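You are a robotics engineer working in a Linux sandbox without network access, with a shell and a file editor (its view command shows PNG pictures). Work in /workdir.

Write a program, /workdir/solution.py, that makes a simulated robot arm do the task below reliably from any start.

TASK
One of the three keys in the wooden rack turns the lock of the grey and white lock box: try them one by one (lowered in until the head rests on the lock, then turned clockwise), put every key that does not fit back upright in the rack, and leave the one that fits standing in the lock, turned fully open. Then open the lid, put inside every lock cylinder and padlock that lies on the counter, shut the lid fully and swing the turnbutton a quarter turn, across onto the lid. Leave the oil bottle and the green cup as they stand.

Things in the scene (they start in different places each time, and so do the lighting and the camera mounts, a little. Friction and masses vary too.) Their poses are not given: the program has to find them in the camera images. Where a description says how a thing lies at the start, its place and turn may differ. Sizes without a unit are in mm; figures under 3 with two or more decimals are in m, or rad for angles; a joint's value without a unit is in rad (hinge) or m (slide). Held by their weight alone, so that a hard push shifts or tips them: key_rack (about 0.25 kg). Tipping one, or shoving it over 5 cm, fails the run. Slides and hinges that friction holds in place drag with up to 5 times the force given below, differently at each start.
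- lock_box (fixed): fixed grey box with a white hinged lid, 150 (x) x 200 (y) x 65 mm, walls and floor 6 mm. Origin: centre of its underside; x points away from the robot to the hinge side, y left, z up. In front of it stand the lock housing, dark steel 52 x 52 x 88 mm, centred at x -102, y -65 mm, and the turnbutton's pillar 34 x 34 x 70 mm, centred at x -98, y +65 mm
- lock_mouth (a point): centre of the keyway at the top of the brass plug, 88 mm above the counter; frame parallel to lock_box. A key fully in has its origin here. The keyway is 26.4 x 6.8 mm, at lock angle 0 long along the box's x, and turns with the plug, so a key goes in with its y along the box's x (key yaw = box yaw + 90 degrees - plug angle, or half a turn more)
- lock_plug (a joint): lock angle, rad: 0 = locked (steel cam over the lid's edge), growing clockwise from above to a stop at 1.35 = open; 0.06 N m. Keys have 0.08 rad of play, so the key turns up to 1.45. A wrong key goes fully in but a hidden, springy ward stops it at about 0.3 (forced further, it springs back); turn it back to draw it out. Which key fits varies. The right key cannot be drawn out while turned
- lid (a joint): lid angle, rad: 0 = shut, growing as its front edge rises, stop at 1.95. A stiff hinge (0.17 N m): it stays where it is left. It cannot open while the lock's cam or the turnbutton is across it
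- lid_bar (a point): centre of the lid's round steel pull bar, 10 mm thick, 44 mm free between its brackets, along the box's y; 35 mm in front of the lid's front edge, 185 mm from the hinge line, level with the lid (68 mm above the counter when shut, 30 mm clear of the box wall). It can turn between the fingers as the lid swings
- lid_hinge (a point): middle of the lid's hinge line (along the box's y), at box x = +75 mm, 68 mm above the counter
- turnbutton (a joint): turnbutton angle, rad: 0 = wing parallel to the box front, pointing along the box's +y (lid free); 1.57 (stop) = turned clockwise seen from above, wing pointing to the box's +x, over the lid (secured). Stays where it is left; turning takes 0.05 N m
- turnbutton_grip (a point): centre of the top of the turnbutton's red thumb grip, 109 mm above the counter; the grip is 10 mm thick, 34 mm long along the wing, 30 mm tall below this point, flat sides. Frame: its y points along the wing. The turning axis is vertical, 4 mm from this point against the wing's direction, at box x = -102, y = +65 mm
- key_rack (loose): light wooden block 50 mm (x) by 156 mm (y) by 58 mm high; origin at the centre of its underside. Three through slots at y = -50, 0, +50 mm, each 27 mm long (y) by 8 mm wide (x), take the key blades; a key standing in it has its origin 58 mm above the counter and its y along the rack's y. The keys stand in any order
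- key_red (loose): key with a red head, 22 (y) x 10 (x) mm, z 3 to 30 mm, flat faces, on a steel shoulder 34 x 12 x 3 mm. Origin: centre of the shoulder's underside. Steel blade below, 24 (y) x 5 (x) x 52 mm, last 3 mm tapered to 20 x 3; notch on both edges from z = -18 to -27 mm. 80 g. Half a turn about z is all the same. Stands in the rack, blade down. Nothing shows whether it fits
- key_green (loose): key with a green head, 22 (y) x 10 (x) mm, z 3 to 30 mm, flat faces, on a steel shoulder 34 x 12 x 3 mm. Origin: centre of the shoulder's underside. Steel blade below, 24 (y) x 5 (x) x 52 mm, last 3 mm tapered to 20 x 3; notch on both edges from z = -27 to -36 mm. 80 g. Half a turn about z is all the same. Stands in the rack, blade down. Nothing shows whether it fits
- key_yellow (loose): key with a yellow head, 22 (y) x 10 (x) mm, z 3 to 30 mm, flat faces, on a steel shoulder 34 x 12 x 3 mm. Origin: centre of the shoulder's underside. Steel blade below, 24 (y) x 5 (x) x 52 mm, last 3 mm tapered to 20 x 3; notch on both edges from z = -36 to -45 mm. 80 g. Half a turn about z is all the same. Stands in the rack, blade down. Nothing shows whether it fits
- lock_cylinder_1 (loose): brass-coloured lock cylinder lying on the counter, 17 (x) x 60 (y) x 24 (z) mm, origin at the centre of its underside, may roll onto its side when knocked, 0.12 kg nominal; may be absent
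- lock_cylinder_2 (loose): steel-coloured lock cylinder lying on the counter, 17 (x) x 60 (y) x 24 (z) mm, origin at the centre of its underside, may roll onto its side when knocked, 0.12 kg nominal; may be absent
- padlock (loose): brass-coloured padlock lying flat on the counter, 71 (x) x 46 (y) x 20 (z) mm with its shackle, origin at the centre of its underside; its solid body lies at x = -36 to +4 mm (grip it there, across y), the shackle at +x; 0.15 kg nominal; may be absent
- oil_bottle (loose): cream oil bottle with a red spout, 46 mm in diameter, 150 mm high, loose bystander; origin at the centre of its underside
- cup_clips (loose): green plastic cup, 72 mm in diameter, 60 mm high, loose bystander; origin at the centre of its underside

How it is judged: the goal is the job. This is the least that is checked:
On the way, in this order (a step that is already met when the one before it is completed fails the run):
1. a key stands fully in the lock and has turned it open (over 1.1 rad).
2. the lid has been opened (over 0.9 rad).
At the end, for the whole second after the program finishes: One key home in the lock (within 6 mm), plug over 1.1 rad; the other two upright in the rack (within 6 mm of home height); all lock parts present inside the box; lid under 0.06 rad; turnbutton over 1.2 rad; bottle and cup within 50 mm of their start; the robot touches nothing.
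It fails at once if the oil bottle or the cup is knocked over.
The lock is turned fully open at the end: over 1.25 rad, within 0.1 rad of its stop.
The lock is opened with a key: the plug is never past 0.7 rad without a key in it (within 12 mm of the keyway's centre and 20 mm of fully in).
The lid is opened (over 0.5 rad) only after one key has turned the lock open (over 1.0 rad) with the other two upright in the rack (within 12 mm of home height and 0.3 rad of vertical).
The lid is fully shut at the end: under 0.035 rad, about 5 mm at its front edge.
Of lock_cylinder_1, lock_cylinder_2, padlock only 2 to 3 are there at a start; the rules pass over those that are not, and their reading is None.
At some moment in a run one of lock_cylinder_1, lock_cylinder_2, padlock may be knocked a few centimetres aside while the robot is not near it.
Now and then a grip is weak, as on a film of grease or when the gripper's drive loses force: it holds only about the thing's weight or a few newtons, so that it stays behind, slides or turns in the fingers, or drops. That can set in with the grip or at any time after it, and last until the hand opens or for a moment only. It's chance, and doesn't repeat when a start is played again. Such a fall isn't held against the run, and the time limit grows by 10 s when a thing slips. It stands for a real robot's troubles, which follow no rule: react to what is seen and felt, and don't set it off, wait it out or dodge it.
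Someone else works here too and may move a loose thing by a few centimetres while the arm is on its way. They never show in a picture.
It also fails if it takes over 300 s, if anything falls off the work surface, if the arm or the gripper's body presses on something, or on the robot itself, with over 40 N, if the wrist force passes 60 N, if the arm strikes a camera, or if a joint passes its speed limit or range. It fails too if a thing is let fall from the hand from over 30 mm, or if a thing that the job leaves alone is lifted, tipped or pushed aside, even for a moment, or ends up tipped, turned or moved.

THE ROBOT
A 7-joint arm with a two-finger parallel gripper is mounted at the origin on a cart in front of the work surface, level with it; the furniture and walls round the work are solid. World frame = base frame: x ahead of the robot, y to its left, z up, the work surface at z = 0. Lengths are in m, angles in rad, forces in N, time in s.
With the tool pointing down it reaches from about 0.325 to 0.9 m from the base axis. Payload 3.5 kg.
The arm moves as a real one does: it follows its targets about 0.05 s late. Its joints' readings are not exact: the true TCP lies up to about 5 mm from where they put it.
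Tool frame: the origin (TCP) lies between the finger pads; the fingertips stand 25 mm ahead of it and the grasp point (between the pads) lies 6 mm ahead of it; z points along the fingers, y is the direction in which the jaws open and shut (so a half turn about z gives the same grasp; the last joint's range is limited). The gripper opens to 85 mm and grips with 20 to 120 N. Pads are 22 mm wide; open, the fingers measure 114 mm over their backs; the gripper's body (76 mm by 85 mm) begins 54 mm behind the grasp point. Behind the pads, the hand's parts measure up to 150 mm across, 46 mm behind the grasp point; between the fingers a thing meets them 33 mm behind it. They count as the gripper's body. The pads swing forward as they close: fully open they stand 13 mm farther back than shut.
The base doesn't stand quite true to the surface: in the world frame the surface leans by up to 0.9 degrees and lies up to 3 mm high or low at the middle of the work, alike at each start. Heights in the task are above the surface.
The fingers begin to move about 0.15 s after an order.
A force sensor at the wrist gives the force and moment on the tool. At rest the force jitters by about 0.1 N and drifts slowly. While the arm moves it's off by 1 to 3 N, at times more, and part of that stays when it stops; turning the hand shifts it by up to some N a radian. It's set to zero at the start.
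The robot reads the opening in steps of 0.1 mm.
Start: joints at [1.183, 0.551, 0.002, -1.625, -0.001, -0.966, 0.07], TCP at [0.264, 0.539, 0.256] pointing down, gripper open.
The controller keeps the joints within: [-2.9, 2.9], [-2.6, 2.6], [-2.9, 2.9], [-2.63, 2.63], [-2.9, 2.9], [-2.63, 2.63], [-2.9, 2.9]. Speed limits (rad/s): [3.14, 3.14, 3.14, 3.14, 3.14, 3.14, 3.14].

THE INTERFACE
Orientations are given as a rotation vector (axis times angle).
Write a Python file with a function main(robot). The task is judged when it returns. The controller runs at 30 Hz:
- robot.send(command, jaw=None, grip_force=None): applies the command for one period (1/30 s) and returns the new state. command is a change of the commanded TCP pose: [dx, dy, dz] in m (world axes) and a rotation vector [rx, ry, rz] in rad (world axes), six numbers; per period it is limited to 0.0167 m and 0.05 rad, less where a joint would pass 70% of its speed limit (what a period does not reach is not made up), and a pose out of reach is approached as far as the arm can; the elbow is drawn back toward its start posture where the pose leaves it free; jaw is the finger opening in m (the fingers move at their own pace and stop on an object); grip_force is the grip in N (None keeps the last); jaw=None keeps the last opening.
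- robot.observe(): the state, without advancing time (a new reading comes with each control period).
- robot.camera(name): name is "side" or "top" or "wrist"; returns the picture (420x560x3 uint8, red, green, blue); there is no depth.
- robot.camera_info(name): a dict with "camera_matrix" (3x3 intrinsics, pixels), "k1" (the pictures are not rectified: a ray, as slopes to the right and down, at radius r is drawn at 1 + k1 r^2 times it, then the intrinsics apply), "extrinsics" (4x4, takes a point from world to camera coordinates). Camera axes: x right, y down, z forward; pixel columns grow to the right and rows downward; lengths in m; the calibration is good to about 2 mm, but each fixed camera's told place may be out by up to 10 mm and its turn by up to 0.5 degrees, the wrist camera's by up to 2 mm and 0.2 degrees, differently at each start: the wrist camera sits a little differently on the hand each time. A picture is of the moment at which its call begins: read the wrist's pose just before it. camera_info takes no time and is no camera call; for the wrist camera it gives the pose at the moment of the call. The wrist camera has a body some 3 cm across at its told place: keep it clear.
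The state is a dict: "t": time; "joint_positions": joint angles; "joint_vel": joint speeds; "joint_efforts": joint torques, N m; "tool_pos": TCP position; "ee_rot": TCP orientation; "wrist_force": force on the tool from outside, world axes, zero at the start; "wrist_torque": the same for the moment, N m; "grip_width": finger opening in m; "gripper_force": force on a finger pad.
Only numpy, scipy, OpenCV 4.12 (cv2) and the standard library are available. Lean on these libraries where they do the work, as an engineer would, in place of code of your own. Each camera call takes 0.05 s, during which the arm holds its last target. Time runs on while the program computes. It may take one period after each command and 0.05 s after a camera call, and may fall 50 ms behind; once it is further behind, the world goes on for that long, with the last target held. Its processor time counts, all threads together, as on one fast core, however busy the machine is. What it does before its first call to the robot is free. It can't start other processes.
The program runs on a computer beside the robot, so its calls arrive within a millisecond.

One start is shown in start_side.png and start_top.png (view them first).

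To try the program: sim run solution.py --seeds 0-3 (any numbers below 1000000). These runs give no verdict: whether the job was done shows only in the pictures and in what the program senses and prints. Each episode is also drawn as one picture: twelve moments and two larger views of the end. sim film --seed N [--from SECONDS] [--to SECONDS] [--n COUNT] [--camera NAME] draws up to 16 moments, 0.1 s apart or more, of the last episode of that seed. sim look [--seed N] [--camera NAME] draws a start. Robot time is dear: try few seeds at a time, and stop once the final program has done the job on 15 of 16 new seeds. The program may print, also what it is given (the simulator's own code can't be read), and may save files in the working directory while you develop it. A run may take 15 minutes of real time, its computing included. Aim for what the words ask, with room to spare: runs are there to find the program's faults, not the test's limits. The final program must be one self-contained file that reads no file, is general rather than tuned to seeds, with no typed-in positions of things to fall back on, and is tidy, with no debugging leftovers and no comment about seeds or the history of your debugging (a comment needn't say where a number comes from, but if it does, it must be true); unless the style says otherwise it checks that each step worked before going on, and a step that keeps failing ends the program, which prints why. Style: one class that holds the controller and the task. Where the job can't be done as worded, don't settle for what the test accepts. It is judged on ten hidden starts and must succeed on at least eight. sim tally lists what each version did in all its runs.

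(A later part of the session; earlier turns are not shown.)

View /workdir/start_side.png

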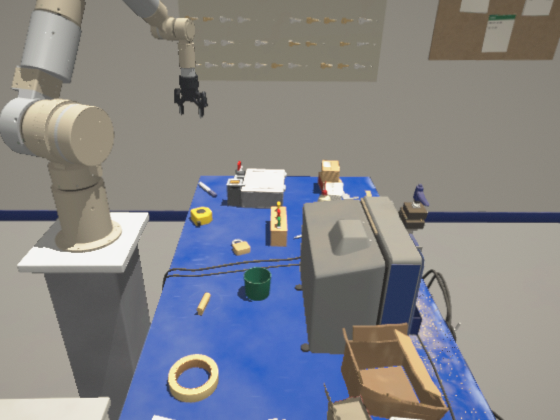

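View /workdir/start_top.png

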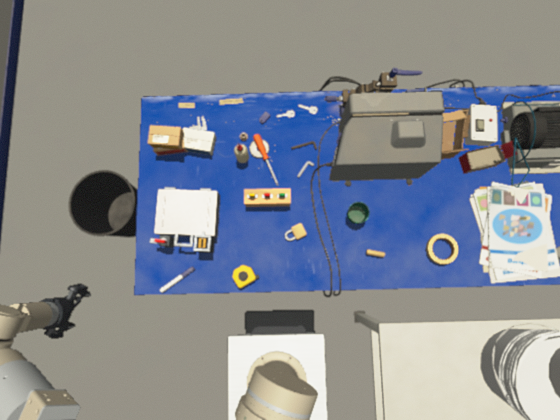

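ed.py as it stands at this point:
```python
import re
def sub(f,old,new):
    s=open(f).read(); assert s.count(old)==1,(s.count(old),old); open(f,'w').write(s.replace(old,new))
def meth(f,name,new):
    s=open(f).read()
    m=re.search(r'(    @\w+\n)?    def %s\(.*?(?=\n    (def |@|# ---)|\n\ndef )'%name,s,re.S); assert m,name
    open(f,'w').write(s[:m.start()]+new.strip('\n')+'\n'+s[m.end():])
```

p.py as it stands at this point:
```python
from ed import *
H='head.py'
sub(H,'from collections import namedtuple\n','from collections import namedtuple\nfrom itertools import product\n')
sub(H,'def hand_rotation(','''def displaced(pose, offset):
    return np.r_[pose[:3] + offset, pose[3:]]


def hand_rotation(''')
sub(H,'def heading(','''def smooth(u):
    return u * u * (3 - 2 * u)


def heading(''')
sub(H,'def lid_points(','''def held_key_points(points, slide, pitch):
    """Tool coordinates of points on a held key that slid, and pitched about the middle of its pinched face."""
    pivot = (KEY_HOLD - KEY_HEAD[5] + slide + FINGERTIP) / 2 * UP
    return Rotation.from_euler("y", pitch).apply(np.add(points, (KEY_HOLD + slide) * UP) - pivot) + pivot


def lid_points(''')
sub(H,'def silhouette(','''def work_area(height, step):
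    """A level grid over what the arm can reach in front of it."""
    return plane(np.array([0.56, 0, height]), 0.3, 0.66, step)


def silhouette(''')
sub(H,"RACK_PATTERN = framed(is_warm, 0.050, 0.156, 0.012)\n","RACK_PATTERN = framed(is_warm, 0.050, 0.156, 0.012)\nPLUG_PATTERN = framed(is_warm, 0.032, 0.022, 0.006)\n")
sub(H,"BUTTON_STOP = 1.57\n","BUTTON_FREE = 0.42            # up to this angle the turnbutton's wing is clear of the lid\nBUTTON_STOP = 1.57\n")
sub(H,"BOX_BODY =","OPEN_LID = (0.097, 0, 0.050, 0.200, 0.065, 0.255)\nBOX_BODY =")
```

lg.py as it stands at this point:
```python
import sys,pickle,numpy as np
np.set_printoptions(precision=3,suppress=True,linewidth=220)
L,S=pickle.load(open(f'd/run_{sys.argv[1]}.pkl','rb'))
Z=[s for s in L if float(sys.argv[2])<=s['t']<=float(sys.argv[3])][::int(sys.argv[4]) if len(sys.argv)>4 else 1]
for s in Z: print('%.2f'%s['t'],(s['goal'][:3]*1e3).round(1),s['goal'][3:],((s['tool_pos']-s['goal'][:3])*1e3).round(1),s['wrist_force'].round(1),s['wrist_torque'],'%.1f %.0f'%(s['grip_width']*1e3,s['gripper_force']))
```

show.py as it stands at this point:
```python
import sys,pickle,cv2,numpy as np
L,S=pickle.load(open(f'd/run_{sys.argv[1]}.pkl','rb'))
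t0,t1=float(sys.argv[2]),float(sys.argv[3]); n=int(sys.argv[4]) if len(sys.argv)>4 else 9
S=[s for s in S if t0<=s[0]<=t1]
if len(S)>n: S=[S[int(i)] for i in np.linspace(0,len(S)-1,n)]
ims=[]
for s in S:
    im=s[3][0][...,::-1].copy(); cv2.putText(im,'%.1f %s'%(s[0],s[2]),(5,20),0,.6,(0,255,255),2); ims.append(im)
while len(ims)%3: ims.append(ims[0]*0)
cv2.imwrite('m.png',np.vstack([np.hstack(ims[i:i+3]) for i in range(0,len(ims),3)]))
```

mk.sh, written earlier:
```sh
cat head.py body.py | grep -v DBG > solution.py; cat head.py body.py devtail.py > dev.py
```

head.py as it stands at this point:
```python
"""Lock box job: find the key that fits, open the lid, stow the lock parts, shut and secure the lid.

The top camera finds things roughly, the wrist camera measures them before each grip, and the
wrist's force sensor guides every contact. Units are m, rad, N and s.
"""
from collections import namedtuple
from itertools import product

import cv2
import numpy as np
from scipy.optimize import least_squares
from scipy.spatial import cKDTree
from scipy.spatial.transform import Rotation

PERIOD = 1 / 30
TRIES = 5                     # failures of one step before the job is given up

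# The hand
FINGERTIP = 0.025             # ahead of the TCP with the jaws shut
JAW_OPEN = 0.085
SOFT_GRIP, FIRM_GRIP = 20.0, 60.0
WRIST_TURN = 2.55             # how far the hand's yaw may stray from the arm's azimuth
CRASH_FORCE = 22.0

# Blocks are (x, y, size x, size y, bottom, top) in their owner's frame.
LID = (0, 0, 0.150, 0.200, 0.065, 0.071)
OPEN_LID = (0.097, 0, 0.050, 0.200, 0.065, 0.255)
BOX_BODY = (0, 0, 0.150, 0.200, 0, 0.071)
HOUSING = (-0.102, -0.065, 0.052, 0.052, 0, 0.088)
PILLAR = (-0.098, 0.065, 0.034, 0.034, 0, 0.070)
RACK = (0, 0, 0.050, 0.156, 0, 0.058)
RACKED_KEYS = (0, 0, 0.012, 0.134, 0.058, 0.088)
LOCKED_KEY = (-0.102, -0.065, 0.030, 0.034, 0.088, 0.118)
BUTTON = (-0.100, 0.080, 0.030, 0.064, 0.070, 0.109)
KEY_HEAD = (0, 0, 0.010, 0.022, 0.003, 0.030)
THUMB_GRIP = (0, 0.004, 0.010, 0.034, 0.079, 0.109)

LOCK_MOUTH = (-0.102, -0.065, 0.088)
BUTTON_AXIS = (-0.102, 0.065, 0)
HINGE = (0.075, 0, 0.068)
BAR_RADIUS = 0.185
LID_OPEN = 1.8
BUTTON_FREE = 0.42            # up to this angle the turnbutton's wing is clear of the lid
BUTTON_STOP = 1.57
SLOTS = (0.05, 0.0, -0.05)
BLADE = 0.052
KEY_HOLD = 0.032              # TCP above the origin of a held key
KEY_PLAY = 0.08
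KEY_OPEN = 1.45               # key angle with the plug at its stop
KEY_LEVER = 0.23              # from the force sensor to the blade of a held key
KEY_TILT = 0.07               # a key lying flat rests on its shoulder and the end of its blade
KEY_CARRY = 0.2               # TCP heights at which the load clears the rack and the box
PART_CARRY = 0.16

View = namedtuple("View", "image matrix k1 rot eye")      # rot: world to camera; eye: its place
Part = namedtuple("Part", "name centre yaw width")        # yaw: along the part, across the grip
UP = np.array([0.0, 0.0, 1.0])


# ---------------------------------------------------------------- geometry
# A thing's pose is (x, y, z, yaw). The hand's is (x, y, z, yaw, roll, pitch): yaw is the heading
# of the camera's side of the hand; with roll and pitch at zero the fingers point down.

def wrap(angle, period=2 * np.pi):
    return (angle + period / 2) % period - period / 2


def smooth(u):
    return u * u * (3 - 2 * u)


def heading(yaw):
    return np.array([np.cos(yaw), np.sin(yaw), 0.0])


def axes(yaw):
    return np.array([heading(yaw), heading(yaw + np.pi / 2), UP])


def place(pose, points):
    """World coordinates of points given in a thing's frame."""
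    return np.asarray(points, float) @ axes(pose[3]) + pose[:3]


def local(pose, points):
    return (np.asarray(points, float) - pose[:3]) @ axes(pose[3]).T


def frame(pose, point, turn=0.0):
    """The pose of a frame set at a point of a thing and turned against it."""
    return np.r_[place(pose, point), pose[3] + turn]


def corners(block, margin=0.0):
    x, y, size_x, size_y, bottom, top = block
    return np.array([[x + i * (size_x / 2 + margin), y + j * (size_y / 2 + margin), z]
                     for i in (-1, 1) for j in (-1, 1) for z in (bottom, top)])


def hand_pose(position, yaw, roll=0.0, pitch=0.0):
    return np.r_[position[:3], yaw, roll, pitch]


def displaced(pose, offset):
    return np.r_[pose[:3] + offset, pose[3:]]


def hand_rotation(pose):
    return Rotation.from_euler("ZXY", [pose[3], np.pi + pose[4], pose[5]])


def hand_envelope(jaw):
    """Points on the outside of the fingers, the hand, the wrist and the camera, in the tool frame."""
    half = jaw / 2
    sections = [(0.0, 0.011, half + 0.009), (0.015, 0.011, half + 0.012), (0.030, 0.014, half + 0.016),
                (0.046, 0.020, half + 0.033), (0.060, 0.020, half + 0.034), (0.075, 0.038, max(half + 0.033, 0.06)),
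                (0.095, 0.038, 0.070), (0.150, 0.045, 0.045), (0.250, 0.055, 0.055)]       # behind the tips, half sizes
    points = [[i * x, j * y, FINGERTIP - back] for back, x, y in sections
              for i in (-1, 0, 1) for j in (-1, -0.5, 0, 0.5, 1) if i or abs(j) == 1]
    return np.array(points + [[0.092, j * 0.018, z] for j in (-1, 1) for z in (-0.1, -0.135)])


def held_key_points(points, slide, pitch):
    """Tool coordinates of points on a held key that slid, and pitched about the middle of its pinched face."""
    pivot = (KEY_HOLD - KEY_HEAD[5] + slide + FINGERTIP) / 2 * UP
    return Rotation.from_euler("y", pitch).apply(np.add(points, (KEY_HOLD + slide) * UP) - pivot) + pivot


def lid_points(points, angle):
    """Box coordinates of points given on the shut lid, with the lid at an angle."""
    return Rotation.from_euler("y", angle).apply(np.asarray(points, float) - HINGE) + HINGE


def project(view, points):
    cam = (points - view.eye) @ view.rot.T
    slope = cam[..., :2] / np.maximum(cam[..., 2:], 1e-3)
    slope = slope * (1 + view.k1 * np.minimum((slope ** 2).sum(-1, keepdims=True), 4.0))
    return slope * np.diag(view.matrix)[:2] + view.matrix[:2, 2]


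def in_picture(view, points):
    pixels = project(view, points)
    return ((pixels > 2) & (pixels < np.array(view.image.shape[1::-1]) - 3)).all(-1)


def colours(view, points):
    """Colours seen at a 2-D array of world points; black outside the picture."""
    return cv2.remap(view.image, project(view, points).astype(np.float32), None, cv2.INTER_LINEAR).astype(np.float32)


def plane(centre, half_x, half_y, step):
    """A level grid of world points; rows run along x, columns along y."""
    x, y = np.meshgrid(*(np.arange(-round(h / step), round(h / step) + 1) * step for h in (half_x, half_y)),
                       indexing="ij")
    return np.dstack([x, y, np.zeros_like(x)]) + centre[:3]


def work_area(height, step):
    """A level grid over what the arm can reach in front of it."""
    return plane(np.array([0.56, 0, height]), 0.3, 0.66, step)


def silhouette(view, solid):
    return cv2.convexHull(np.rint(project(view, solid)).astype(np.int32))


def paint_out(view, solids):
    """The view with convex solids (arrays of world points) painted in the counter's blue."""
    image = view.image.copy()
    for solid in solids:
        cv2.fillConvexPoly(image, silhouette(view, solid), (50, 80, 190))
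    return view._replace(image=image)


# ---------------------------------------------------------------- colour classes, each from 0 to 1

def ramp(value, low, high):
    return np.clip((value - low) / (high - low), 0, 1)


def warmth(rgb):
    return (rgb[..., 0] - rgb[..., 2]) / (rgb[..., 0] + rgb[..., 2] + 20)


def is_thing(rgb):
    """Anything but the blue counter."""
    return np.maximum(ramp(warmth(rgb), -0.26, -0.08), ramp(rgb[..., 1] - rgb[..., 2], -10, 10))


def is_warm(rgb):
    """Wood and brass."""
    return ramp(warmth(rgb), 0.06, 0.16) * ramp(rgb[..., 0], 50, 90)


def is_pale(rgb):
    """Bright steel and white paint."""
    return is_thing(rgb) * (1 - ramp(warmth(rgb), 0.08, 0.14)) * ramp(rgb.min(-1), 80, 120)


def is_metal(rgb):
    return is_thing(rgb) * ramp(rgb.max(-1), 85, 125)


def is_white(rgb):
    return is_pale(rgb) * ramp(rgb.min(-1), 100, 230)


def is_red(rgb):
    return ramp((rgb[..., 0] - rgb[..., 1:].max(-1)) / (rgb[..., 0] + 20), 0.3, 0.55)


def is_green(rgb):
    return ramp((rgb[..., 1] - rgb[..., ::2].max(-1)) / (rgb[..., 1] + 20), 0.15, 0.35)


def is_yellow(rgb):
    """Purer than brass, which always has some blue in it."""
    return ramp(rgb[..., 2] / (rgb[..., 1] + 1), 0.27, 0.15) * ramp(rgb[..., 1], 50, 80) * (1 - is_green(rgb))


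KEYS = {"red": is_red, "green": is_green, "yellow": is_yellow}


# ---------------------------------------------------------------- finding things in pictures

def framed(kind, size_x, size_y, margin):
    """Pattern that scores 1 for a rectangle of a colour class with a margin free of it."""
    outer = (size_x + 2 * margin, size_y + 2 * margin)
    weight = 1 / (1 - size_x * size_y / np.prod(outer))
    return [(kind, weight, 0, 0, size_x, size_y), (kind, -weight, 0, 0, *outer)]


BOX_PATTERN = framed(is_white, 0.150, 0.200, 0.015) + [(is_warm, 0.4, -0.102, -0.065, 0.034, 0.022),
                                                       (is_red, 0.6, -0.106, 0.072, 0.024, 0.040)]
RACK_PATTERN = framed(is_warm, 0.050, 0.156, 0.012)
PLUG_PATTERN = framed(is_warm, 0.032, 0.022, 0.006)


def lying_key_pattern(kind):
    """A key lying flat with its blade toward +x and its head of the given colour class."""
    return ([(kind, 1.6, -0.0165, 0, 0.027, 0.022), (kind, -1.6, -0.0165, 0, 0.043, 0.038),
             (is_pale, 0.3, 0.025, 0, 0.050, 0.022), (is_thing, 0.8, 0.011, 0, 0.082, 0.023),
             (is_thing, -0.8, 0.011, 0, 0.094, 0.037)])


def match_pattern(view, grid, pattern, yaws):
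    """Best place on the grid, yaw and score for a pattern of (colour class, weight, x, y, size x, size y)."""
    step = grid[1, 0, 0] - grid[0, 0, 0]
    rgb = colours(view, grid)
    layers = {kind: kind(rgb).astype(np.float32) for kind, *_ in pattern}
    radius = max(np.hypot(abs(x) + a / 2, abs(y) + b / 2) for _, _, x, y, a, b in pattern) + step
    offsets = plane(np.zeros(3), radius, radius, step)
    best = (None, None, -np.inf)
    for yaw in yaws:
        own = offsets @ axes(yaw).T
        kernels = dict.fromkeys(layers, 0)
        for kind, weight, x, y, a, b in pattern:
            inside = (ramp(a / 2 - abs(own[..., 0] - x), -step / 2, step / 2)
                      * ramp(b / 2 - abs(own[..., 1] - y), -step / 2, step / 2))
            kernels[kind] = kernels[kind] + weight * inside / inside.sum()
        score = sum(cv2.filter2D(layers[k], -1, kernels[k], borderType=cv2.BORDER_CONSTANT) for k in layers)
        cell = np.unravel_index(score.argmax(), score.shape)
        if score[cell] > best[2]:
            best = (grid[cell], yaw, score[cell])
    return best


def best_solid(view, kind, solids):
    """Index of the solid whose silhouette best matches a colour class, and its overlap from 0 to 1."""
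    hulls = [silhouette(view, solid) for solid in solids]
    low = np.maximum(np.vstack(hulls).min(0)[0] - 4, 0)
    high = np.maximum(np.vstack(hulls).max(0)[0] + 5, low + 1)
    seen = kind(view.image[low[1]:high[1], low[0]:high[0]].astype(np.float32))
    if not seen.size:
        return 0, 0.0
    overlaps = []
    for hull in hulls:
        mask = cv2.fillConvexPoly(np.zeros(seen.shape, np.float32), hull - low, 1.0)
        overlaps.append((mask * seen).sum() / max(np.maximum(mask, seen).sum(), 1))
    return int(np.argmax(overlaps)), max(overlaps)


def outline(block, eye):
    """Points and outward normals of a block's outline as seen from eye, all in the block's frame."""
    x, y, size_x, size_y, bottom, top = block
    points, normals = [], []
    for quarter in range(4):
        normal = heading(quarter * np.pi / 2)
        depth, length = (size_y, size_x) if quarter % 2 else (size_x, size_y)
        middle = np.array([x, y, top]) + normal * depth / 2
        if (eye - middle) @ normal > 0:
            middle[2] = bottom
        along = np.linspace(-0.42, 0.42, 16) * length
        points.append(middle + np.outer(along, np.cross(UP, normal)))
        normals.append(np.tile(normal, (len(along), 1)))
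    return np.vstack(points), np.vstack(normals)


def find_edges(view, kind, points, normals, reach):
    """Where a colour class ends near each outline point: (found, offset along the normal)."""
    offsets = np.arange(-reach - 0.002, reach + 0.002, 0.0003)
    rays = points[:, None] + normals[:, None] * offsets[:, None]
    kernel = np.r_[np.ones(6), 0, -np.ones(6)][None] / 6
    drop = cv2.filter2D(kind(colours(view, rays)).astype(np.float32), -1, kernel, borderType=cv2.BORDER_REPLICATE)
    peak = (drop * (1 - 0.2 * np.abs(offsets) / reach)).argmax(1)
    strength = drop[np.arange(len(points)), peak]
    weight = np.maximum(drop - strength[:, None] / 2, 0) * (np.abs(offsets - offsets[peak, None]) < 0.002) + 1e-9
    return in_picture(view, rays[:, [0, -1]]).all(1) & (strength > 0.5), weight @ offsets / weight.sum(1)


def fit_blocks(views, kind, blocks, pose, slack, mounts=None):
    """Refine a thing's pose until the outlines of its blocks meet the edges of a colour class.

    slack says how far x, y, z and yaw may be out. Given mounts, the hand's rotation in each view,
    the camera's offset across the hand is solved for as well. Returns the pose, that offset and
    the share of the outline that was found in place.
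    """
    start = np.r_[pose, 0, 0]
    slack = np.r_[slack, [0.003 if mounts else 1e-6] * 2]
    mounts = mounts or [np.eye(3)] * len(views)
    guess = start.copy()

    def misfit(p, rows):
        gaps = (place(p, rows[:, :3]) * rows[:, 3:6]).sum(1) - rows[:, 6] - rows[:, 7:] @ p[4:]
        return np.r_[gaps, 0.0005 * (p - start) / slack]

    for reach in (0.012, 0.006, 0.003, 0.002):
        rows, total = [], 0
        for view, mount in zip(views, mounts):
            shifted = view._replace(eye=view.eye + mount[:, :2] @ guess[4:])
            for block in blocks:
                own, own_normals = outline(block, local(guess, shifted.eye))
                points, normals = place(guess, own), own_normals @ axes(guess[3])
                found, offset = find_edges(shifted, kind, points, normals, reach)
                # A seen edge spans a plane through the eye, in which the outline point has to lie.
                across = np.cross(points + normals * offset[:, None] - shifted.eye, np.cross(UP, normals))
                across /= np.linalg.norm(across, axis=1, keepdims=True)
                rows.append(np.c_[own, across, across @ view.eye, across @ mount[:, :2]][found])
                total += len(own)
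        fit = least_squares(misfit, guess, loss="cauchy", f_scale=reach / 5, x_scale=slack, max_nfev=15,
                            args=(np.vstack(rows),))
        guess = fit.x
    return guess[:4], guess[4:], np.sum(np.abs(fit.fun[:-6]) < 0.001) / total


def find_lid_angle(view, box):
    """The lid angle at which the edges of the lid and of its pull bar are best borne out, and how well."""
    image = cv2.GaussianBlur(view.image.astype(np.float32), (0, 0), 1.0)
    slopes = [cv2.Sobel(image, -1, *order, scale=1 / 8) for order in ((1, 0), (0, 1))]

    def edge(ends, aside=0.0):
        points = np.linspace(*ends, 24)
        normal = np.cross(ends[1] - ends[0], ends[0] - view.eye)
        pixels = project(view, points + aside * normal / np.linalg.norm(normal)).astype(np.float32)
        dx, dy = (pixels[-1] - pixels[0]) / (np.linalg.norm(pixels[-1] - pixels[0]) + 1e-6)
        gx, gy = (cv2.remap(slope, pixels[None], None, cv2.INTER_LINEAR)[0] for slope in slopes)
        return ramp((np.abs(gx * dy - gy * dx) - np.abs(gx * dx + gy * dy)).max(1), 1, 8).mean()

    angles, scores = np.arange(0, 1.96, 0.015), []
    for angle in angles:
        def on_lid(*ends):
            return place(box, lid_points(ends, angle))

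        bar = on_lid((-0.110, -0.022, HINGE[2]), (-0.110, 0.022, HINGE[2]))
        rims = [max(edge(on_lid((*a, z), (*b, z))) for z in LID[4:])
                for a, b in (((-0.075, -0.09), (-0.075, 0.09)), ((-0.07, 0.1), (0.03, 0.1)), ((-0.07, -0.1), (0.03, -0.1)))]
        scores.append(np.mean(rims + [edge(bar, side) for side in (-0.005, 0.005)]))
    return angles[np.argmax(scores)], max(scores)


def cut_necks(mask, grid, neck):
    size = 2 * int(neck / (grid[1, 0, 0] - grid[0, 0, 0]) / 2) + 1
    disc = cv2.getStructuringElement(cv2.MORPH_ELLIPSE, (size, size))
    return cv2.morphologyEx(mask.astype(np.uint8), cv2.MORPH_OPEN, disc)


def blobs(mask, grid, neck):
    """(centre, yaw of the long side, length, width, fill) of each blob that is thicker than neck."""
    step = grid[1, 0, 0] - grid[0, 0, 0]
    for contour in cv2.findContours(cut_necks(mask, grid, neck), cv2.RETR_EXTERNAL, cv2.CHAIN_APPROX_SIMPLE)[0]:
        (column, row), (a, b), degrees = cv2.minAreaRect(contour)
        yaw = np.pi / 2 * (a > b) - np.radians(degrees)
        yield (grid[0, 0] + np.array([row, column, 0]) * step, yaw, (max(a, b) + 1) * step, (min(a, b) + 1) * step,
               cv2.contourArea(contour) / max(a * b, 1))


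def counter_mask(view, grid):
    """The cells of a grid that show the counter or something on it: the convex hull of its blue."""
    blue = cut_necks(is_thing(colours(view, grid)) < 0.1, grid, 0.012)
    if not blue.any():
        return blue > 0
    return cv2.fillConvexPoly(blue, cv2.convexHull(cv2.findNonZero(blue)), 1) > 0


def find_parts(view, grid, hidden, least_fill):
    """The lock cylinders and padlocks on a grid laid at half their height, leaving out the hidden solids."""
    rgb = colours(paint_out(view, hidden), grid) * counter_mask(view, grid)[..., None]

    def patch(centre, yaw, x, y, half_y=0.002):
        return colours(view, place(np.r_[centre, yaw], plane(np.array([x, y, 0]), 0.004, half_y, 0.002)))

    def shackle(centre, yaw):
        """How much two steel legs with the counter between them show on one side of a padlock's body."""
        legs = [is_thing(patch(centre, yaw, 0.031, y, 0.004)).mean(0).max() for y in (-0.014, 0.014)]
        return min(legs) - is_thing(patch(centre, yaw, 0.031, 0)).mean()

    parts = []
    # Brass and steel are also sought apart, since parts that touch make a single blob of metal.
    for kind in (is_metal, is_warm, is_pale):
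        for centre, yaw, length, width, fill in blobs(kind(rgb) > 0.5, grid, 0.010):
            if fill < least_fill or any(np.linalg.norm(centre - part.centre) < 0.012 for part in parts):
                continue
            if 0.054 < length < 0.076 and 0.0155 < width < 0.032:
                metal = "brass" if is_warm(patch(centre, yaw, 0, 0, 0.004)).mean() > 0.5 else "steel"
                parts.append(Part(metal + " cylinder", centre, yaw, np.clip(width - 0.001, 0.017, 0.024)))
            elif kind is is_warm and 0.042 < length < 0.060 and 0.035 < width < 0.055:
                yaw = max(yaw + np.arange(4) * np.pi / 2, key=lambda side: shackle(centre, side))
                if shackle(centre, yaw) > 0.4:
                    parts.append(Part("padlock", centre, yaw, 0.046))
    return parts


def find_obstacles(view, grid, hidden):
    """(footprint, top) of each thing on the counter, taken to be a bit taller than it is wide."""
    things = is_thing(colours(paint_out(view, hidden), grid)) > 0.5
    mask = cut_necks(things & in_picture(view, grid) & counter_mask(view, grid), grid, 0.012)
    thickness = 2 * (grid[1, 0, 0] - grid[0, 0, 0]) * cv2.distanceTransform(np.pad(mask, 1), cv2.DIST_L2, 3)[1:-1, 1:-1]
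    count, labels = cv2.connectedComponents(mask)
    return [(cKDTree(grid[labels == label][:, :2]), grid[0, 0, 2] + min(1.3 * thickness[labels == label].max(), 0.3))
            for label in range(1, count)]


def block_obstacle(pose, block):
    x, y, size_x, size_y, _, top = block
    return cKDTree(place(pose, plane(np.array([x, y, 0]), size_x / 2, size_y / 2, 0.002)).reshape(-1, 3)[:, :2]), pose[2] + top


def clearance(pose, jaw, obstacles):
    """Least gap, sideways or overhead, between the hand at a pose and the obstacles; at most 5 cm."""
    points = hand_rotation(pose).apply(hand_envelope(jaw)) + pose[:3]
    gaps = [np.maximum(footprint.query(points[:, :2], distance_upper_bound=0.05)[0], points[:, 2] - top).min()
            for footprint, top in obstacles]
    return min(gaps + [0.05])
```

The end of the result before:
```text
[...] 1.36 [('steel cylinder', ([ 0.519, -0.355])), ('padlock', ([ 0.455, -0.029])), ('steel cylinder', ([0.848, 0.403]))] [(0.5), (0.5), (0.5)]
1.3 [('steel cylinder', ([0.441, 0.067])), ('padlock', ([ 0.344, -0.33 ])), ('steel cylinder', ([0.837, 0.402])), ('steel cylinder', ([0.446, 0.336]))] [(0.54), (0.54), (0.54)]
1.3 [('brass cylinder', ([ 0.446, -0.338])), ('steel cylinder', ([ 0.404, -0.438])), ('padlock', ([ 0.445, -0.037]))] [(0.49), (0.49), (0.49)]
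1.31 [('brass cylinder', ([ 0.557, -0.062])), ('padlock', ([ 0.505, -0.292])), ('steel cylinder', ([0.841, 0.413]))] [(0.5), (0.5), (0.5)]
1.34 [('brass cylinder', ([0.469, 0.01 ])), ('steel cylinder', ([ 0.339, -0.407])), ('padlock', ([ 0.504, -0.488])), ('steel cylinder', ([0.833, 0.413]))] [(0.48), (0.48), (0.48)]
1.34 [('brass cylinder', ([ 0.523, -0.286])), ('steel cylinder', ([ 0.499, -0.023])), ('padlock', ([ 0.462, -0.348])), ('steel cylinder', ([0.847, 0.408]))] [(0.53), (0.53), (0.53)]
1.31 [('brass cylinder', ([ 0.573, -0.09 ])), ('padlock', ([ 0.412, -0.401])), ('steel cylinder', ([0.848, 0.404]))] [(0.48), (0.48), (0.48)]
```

```bash
cd /workdir; cat > p.py <<'E'
from ed import *
H='head.py'
sub(H,'BUTTON = (-0.100, 0.080, 0.030, 0.064, 0.070, 0.109)','BUTTON = (-0.100, 0.082, 0.040, 0.070, 0.070, 0.109)')
sub(H,'''            if 0.054 < length < 0.076 and 0.0155 < width < 0.032:
''','''            if 0.054 < length < 0.076 and 0.0155 < width < 0.032:
                if min(is_thing(patch(centre, yaw, 0, y)).mean() for y in (-0.024, 0.024)) > 0.5:
                    continue            # a marking on something larger
''')
E
python3 p.py; sh mk.sh; cat dev.py > e6.py; cat >> e6.py <<'E'
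def carry_key(self,colour,yaw):
    if not hasattr(self,'dropped'):
        self.dropped=1; rng=np.random.default_rng(int(self.box[0]*1e4))
        self.rise(.2); p=place(self.box,(-0.102,-0.17,0)); y=rng.uniform(-1.5,2.5); pt=rng.choice([-.35,.35])
        self.move(hand_pose(np.r_[p[:2],.2],y,pt,0)); self.move(hand_pose(np.r_[p[:2],.09],y,pt,0)); self.set_jaw(.06); self.wait(.5); self.rise(.2); self.move(hand_pose(np.r_[p[:2],.2],y)); self.set_jaw(0)
    LockBoxJob.carry_key(self,colour,yaw)
def run(self):
    try: self.survey(); self.unlock()
    except TimeoutError as e: print(e)
Dev.run=run; Dev.carry_key=carry_key
E
sim run e6.py --seeds 4-5
```

```text
seed 4: stopped at 21.94 s: the force at the wrist passed 60 N (21.94 s, 0.22 s of it while the program computed)
  peaks (forces smoothed over 0.04 s; joint_speed as a share of its limit): {'wrist_N': 65.76, 'joint_speed': 0.42}
  printed:
    [ 10.3 s] DBG button 0.34 0.83
    [ 10.3 s] the box stands at x 0.547, y 0.281, turned -0.00 rad
    [ 10.3 s] DBG z -0.0046 offset [-0.0009  0.0019] share 0.42 top [ 0.0008 -0.0001 -0.0046]
    DBG find red 0 0.0 0.75
    DBG find green 2 0.0 0.69
    DBG find yellow 1 0.0 0.68
    DBG find red 0 0.0 0.75
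    DBG find green 2 0.0 0.67
    DBG find yellow 1 0.0 0.70
    [ 17.1 s] DBG marks [-0.254  -1.9955]
    d/run_5468.pkl
seed 5: ran (90.43 s, 4.03 s of it while the program computed)
  peaks (forces smoothed over 0.04 s; joint_speed as a share of its limit): {'wrist_N': 12.69, 'joint_speed': 0.56}; upsets: ['lock_cylinder_2 knocked at 61.9 s']
  printed:
    [ 10.4 s] DBG button 0.02 0.82
    [ 10.4 s] the box stands at x 0.553, y 0.280, turned -0.09 rad
    [ 10.4 s] DBG z -0.0042 offset [-0.002   0.0012] share 0.42 top [-0.0056  0.0026 -0.0042]
    DBG find red 1 0.0 0.76
    DBG find green 0 0.0 0.76
    DBG find yellow 2 0.0 0.71
    DBG find red 1 0.0 0.74
    DBG find green 0 0.0 0.76
    DBG find yellow 2 0.0 0.73
    [ 17.7 s] DBG marks [-0.6741 -3.5188]
    [ 24.3 s] try the green key: the key slipped out of the fingers
    DBG find red 1 0.0 0.74
    DBG find green 0 0.0 0.00
    DBG find yellow 2 0.0 0.71
    DBG find green 0 0.0 0.00
    [ 31.0 s] DBG lying [0.443 0.122 0.008] 3.15 1.36
    [ 34.0 s] DBG lying [0.4437 0.12   0.0057] 3.17 1.40
    [ 34.0 s] DBG plan 0.0074 -1 [ 0.4733  0.1209  0.025   0.0284  0.     -0.8   ]
    [ 39.2 s] DBG short 0.0121
    [ 39.6 s] try the green key: a finger landed on top of something at the key
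    DBG find red 1 0.0 0.76
    DBG find green 0 0.0 0.00
    DBG find yellow 2 0.0 0.72
    DBG find green 0 0.0 0.00
    [ 47.3 s] DBG lying [0.443 0.122 0.008] 3.15 1.37
    [ 50.2 s] DBG lying [0.4437 0.12   0.0057] 3.17 1.40
    [ 50.2 s] DBG plan 0.0074 -1 [ 0.4733  0.1209  0.025   0.0284  0.     -0.8   ]
    [ 55.7 s] DBG short 0.0121
    [ 56.0 s] try the green key: a finger landed on top of something at the key
    DBG find red 1 0.0 0.76
    DBG find green 0 0.0 0.00
    DBG find yellow 2 0.0 0.72
    DBG find green 0 0.0 0.00
    [ 63.7 s] DBG lying [0.443 0.122 0.008] 3.15 1.36
    [ 66.7 s] DBG lying [0.4437 0.12   0.0057] 3.17 1.40
    [ 66.7 s] DBG plan 0.0074 -1 [ 0.4733  0.1209  0.025   0.0284  0.     -0.8   ]
    [ 72.2 s] DBG short 0.0110
    [ 72.6 s] try the green key: a finger landed on top of something at the key
    DBG find red 1 0.0 0.76
    DBG find green 0 0.0 0.00
    DBG find yellow 2 0.0 0.72
    DBG find green 0 0.0 0.00
    [ 80.3 s] DBG lying [0.443 0.122 0.008] 3.15 1.37
    [ 83.3 s] DBG lying [0.4437 0.12   0.0057] 3.17 1.40
    [ 83.3 s] DBG plan 0.0074 -1 [ 0.4733  0.1209  0.025   0.0284  0.     -0.8   ]
    [ 88.7 s] DBG short 0.0121
    [ 89.1 s] try the green key: a finger landed on top of something at the key
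    could not try the green key: a finger landed on top of something at the key
    d/run_5532.pkl
seed 4 drawn, picture: /workdir/pics/film_32_4.png
seed 5 drawn, picture: /workdir/pics/film_32_5.png
2 run
```

```bash
cd /workdir; python3 lg.py 5532 37.6 39.4 2; python3 show.py 5532 30 34.5 3; sim film --seed 5 --from 38 --to 39.3 --n 4 --camera wrist;  sim film --seed 5 --from 38 --to 39.3 --n 4 --camera side
```

View /workdir/m.png

```text
37.60 [498.4 121.6  49.4] [ 0.028  0.    -0.8  ] [-0.5 -0.1  0.2] [ 3.5 -0.5 -1.9] [-0.047 -0.777 -0.082] 40.0 0
37.67 [498.4 121.6  49.4] [ 0.028  0.    -0.8  ] [-0.5 -0.1  0.2] [ 3.5 -0.3 -2. ] [-0.046 -0.778 -0.078] 40.0 0
37.73 [498.4 121.6  49.4] [ 0.028  0.    -0.8  ] [-0.5 -0.1  0.2] [ 3.5 -0.6 -1.8] [-0.053 -0.775 -0.089] 40.0 0
37.80 [498.4 121.6  49.4] [ 0.028  0.    -0.8  ] [-0.5 -0.1  0.3] [ 3.6 -0.5 -1.8] [-0.051 -0.771 -0.08 ] 40.0 0
37.87 [498.4 121.6  49.4] [ 0.028  0.    -0.8  ] [-0.5 -0.1  0.2] [ 3.6 -0.3 -1.9] [-0.05  -0.772 -0.082] 40.0 0
37.93 [498.4 121.6  49.4] [ 0.028  0.    -0.8  ] [-0.4 -0.1  0.2] [ 3.5 -0.4 -2.1] [-0.048 -0.771 -0.081] 40.0 0
38.00 [498.4 121.6  49.4] [ 0.028  0.    -0.8  ] [-0.3 -0.   0.1] [ 3.7 -0.2 -1.9] [-0.048 -0.774 -0.088] 40.0 0
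38.07 [498.4 121.6  49.4] [ 0.028  0.    -0.8  ] [-0.2 -0.  -0. ] [ 3.7 -0.4 -2.1] [-0.04  -0.773 -0.091] 40.0 0
38.13 [498.4 121.6  49.4] [ 0.028  0.    -0.8  ] [-0.1  0.  -0. ] [ 3.4 -0.3 -1.7] [-0.04  -0.767 -0.083] 40.0 0
38.20 [498.4 121.6  49.4] [ 0.028  0.    -0.8  ] [ 0.   0.  -0.1] [ 3.5 -0.2 -2. ] [-0.042 -0.769 -0.087] 40.0 0
38.27 [498.4 121.6  49.4] [ 0.028  0.    -0.8  ] [ 0.1  0.  -0.1] [ 3.7 -0.4 -1.9] [-0.044 -0.773 -0.081] 40.0 0
38.33 [497.  121.6  48. ] [ 0.028  0.    -0.8  ] [1.5 0.1 1. ] [ 4.8 -0.4 -2. ] [-0.036 -0.784 -0.088] 40.0 0
38.40 [495.5 121.5  46.6] [ 0.028  0.    -0.8  ] [ 1.5 -0.   1.1] [ 4.1 -0.7 -2.1] [-0.056 -0.773 -0.068] 40.0 0
38.47 [494.1 121.5  45.2] [ 0.028  0.    -0.8  ] [ 0.9 -0.   1. ] [ 4.  -1.  -2.1] [-0.045 -0.778 -0.083] 40.0 0
38.53 [492.7 121.4  43.9] [ 0.028  0.    -0.8  ] [ 1.1 -0.1  1.4] [ 3.3 -1.  -2. ] [-0.046 -0.758 -0.087] 40.0 0
38.60 [491.2 121.4  42.5] [ 0.028  0.    -0.8  ] [ 1.3 -0.2  1.5] [ 4.2 -1.3 -1.7] [-0.052 -0.773 -0.068] 40.0 0
38.67 [489.8 121.4  41.1] [ 0.028  0.    -0.8  ] [ 1.3 -0.2  1.3] [ 3.2 -0.3 -1.7] [-0.047 -0.757 -0.082] 40.0 0
38.73 [488.4 121.3  39.7] [ 0.028  0.    -0.8  ] [ 1.2 -0.2  1.2] [ 3.4 -0.7 -2.1] [-0.042 -0.769 -0.085] 40.0 0
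38.80 [486.9 121.3  38.3] [ 0.028  0.    -0.8  ] [ 1.1 -0.4  1. ] [ 3.4 -0.9 -1. ] [-0.06  -0.753 -0.056] 40.0 0
38.87 [485.5 121.2  36.9] [ 0.028  0.    -0.8  ] [ 1.1 -0.8  1.2] [ 3.4 -2.3 -0.6] [-0.134 -0.673  0.056] 40.0 0
38.93 [484.1 121.2  35.5] [ 0.028  0.    -0.8  ] [ 1.2 -1.2  1.3] [ 4.3 -4.3  1.1] [-0.199 -0.599  0.156] 40.0 0
39.00 [482.6 121.2  34.1] [ 0.028  0.    -0.8  ] [ 1.3 -1.6  1.5] [ 4.7 -5.9  2.6] [-0.288 -0.506  0.297] 40.0 0
39.07 [481.2 121.1  32.7] [ 0.028  0.    -0.8  ] [ 1.4 -2.   1.8] [ 5.4 -8.2  4.3] [-0.363 -0.416  0.423] 40.0 0
39.13 [482.8 121.2  34.2] [ 0.028  0.    -0.8  ] [-1.4 -2.3 -0.4] [ 2.2 -8.3  2. ] [-0.509 -0.419  0.542] 40.0 0
39.20 [482.8 121.2  34.2] [ 0.028  0.    -0.8  ] [-1.4 -2.5 -0.1] [ 0.6 -8.4 -0.9] [-0.728 -0.434  0.718] 40.0 0
39.27 [484.6 121.2  36. ] [ 0.028  0.    -0.8  ] [-3.  -2.5 -1.7] [ 0.8 -8.5 -2.4] [-0.773 -0.569  0.675] 40.0 0
39.33 [489.2 121.3  40.5] [ 0.028  0.    -0.8  ] [-6.4 -1.8 -4.3] [ 1.  -4.9 -1.1] [-0.379 -0.5    0.374] 40.0 0
39.40 [495.  121.5  46.1] [ 0.028  0.    -0.8  ] [-6.8 -0.1 -5.6] [ 2.6 -2.3 -1.1] [-0.119 -0.72   0.022] 40.0 0
picture: /workdir/pics/part_0_5.png
picture: /workdir/pics/part_1_5.png
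```

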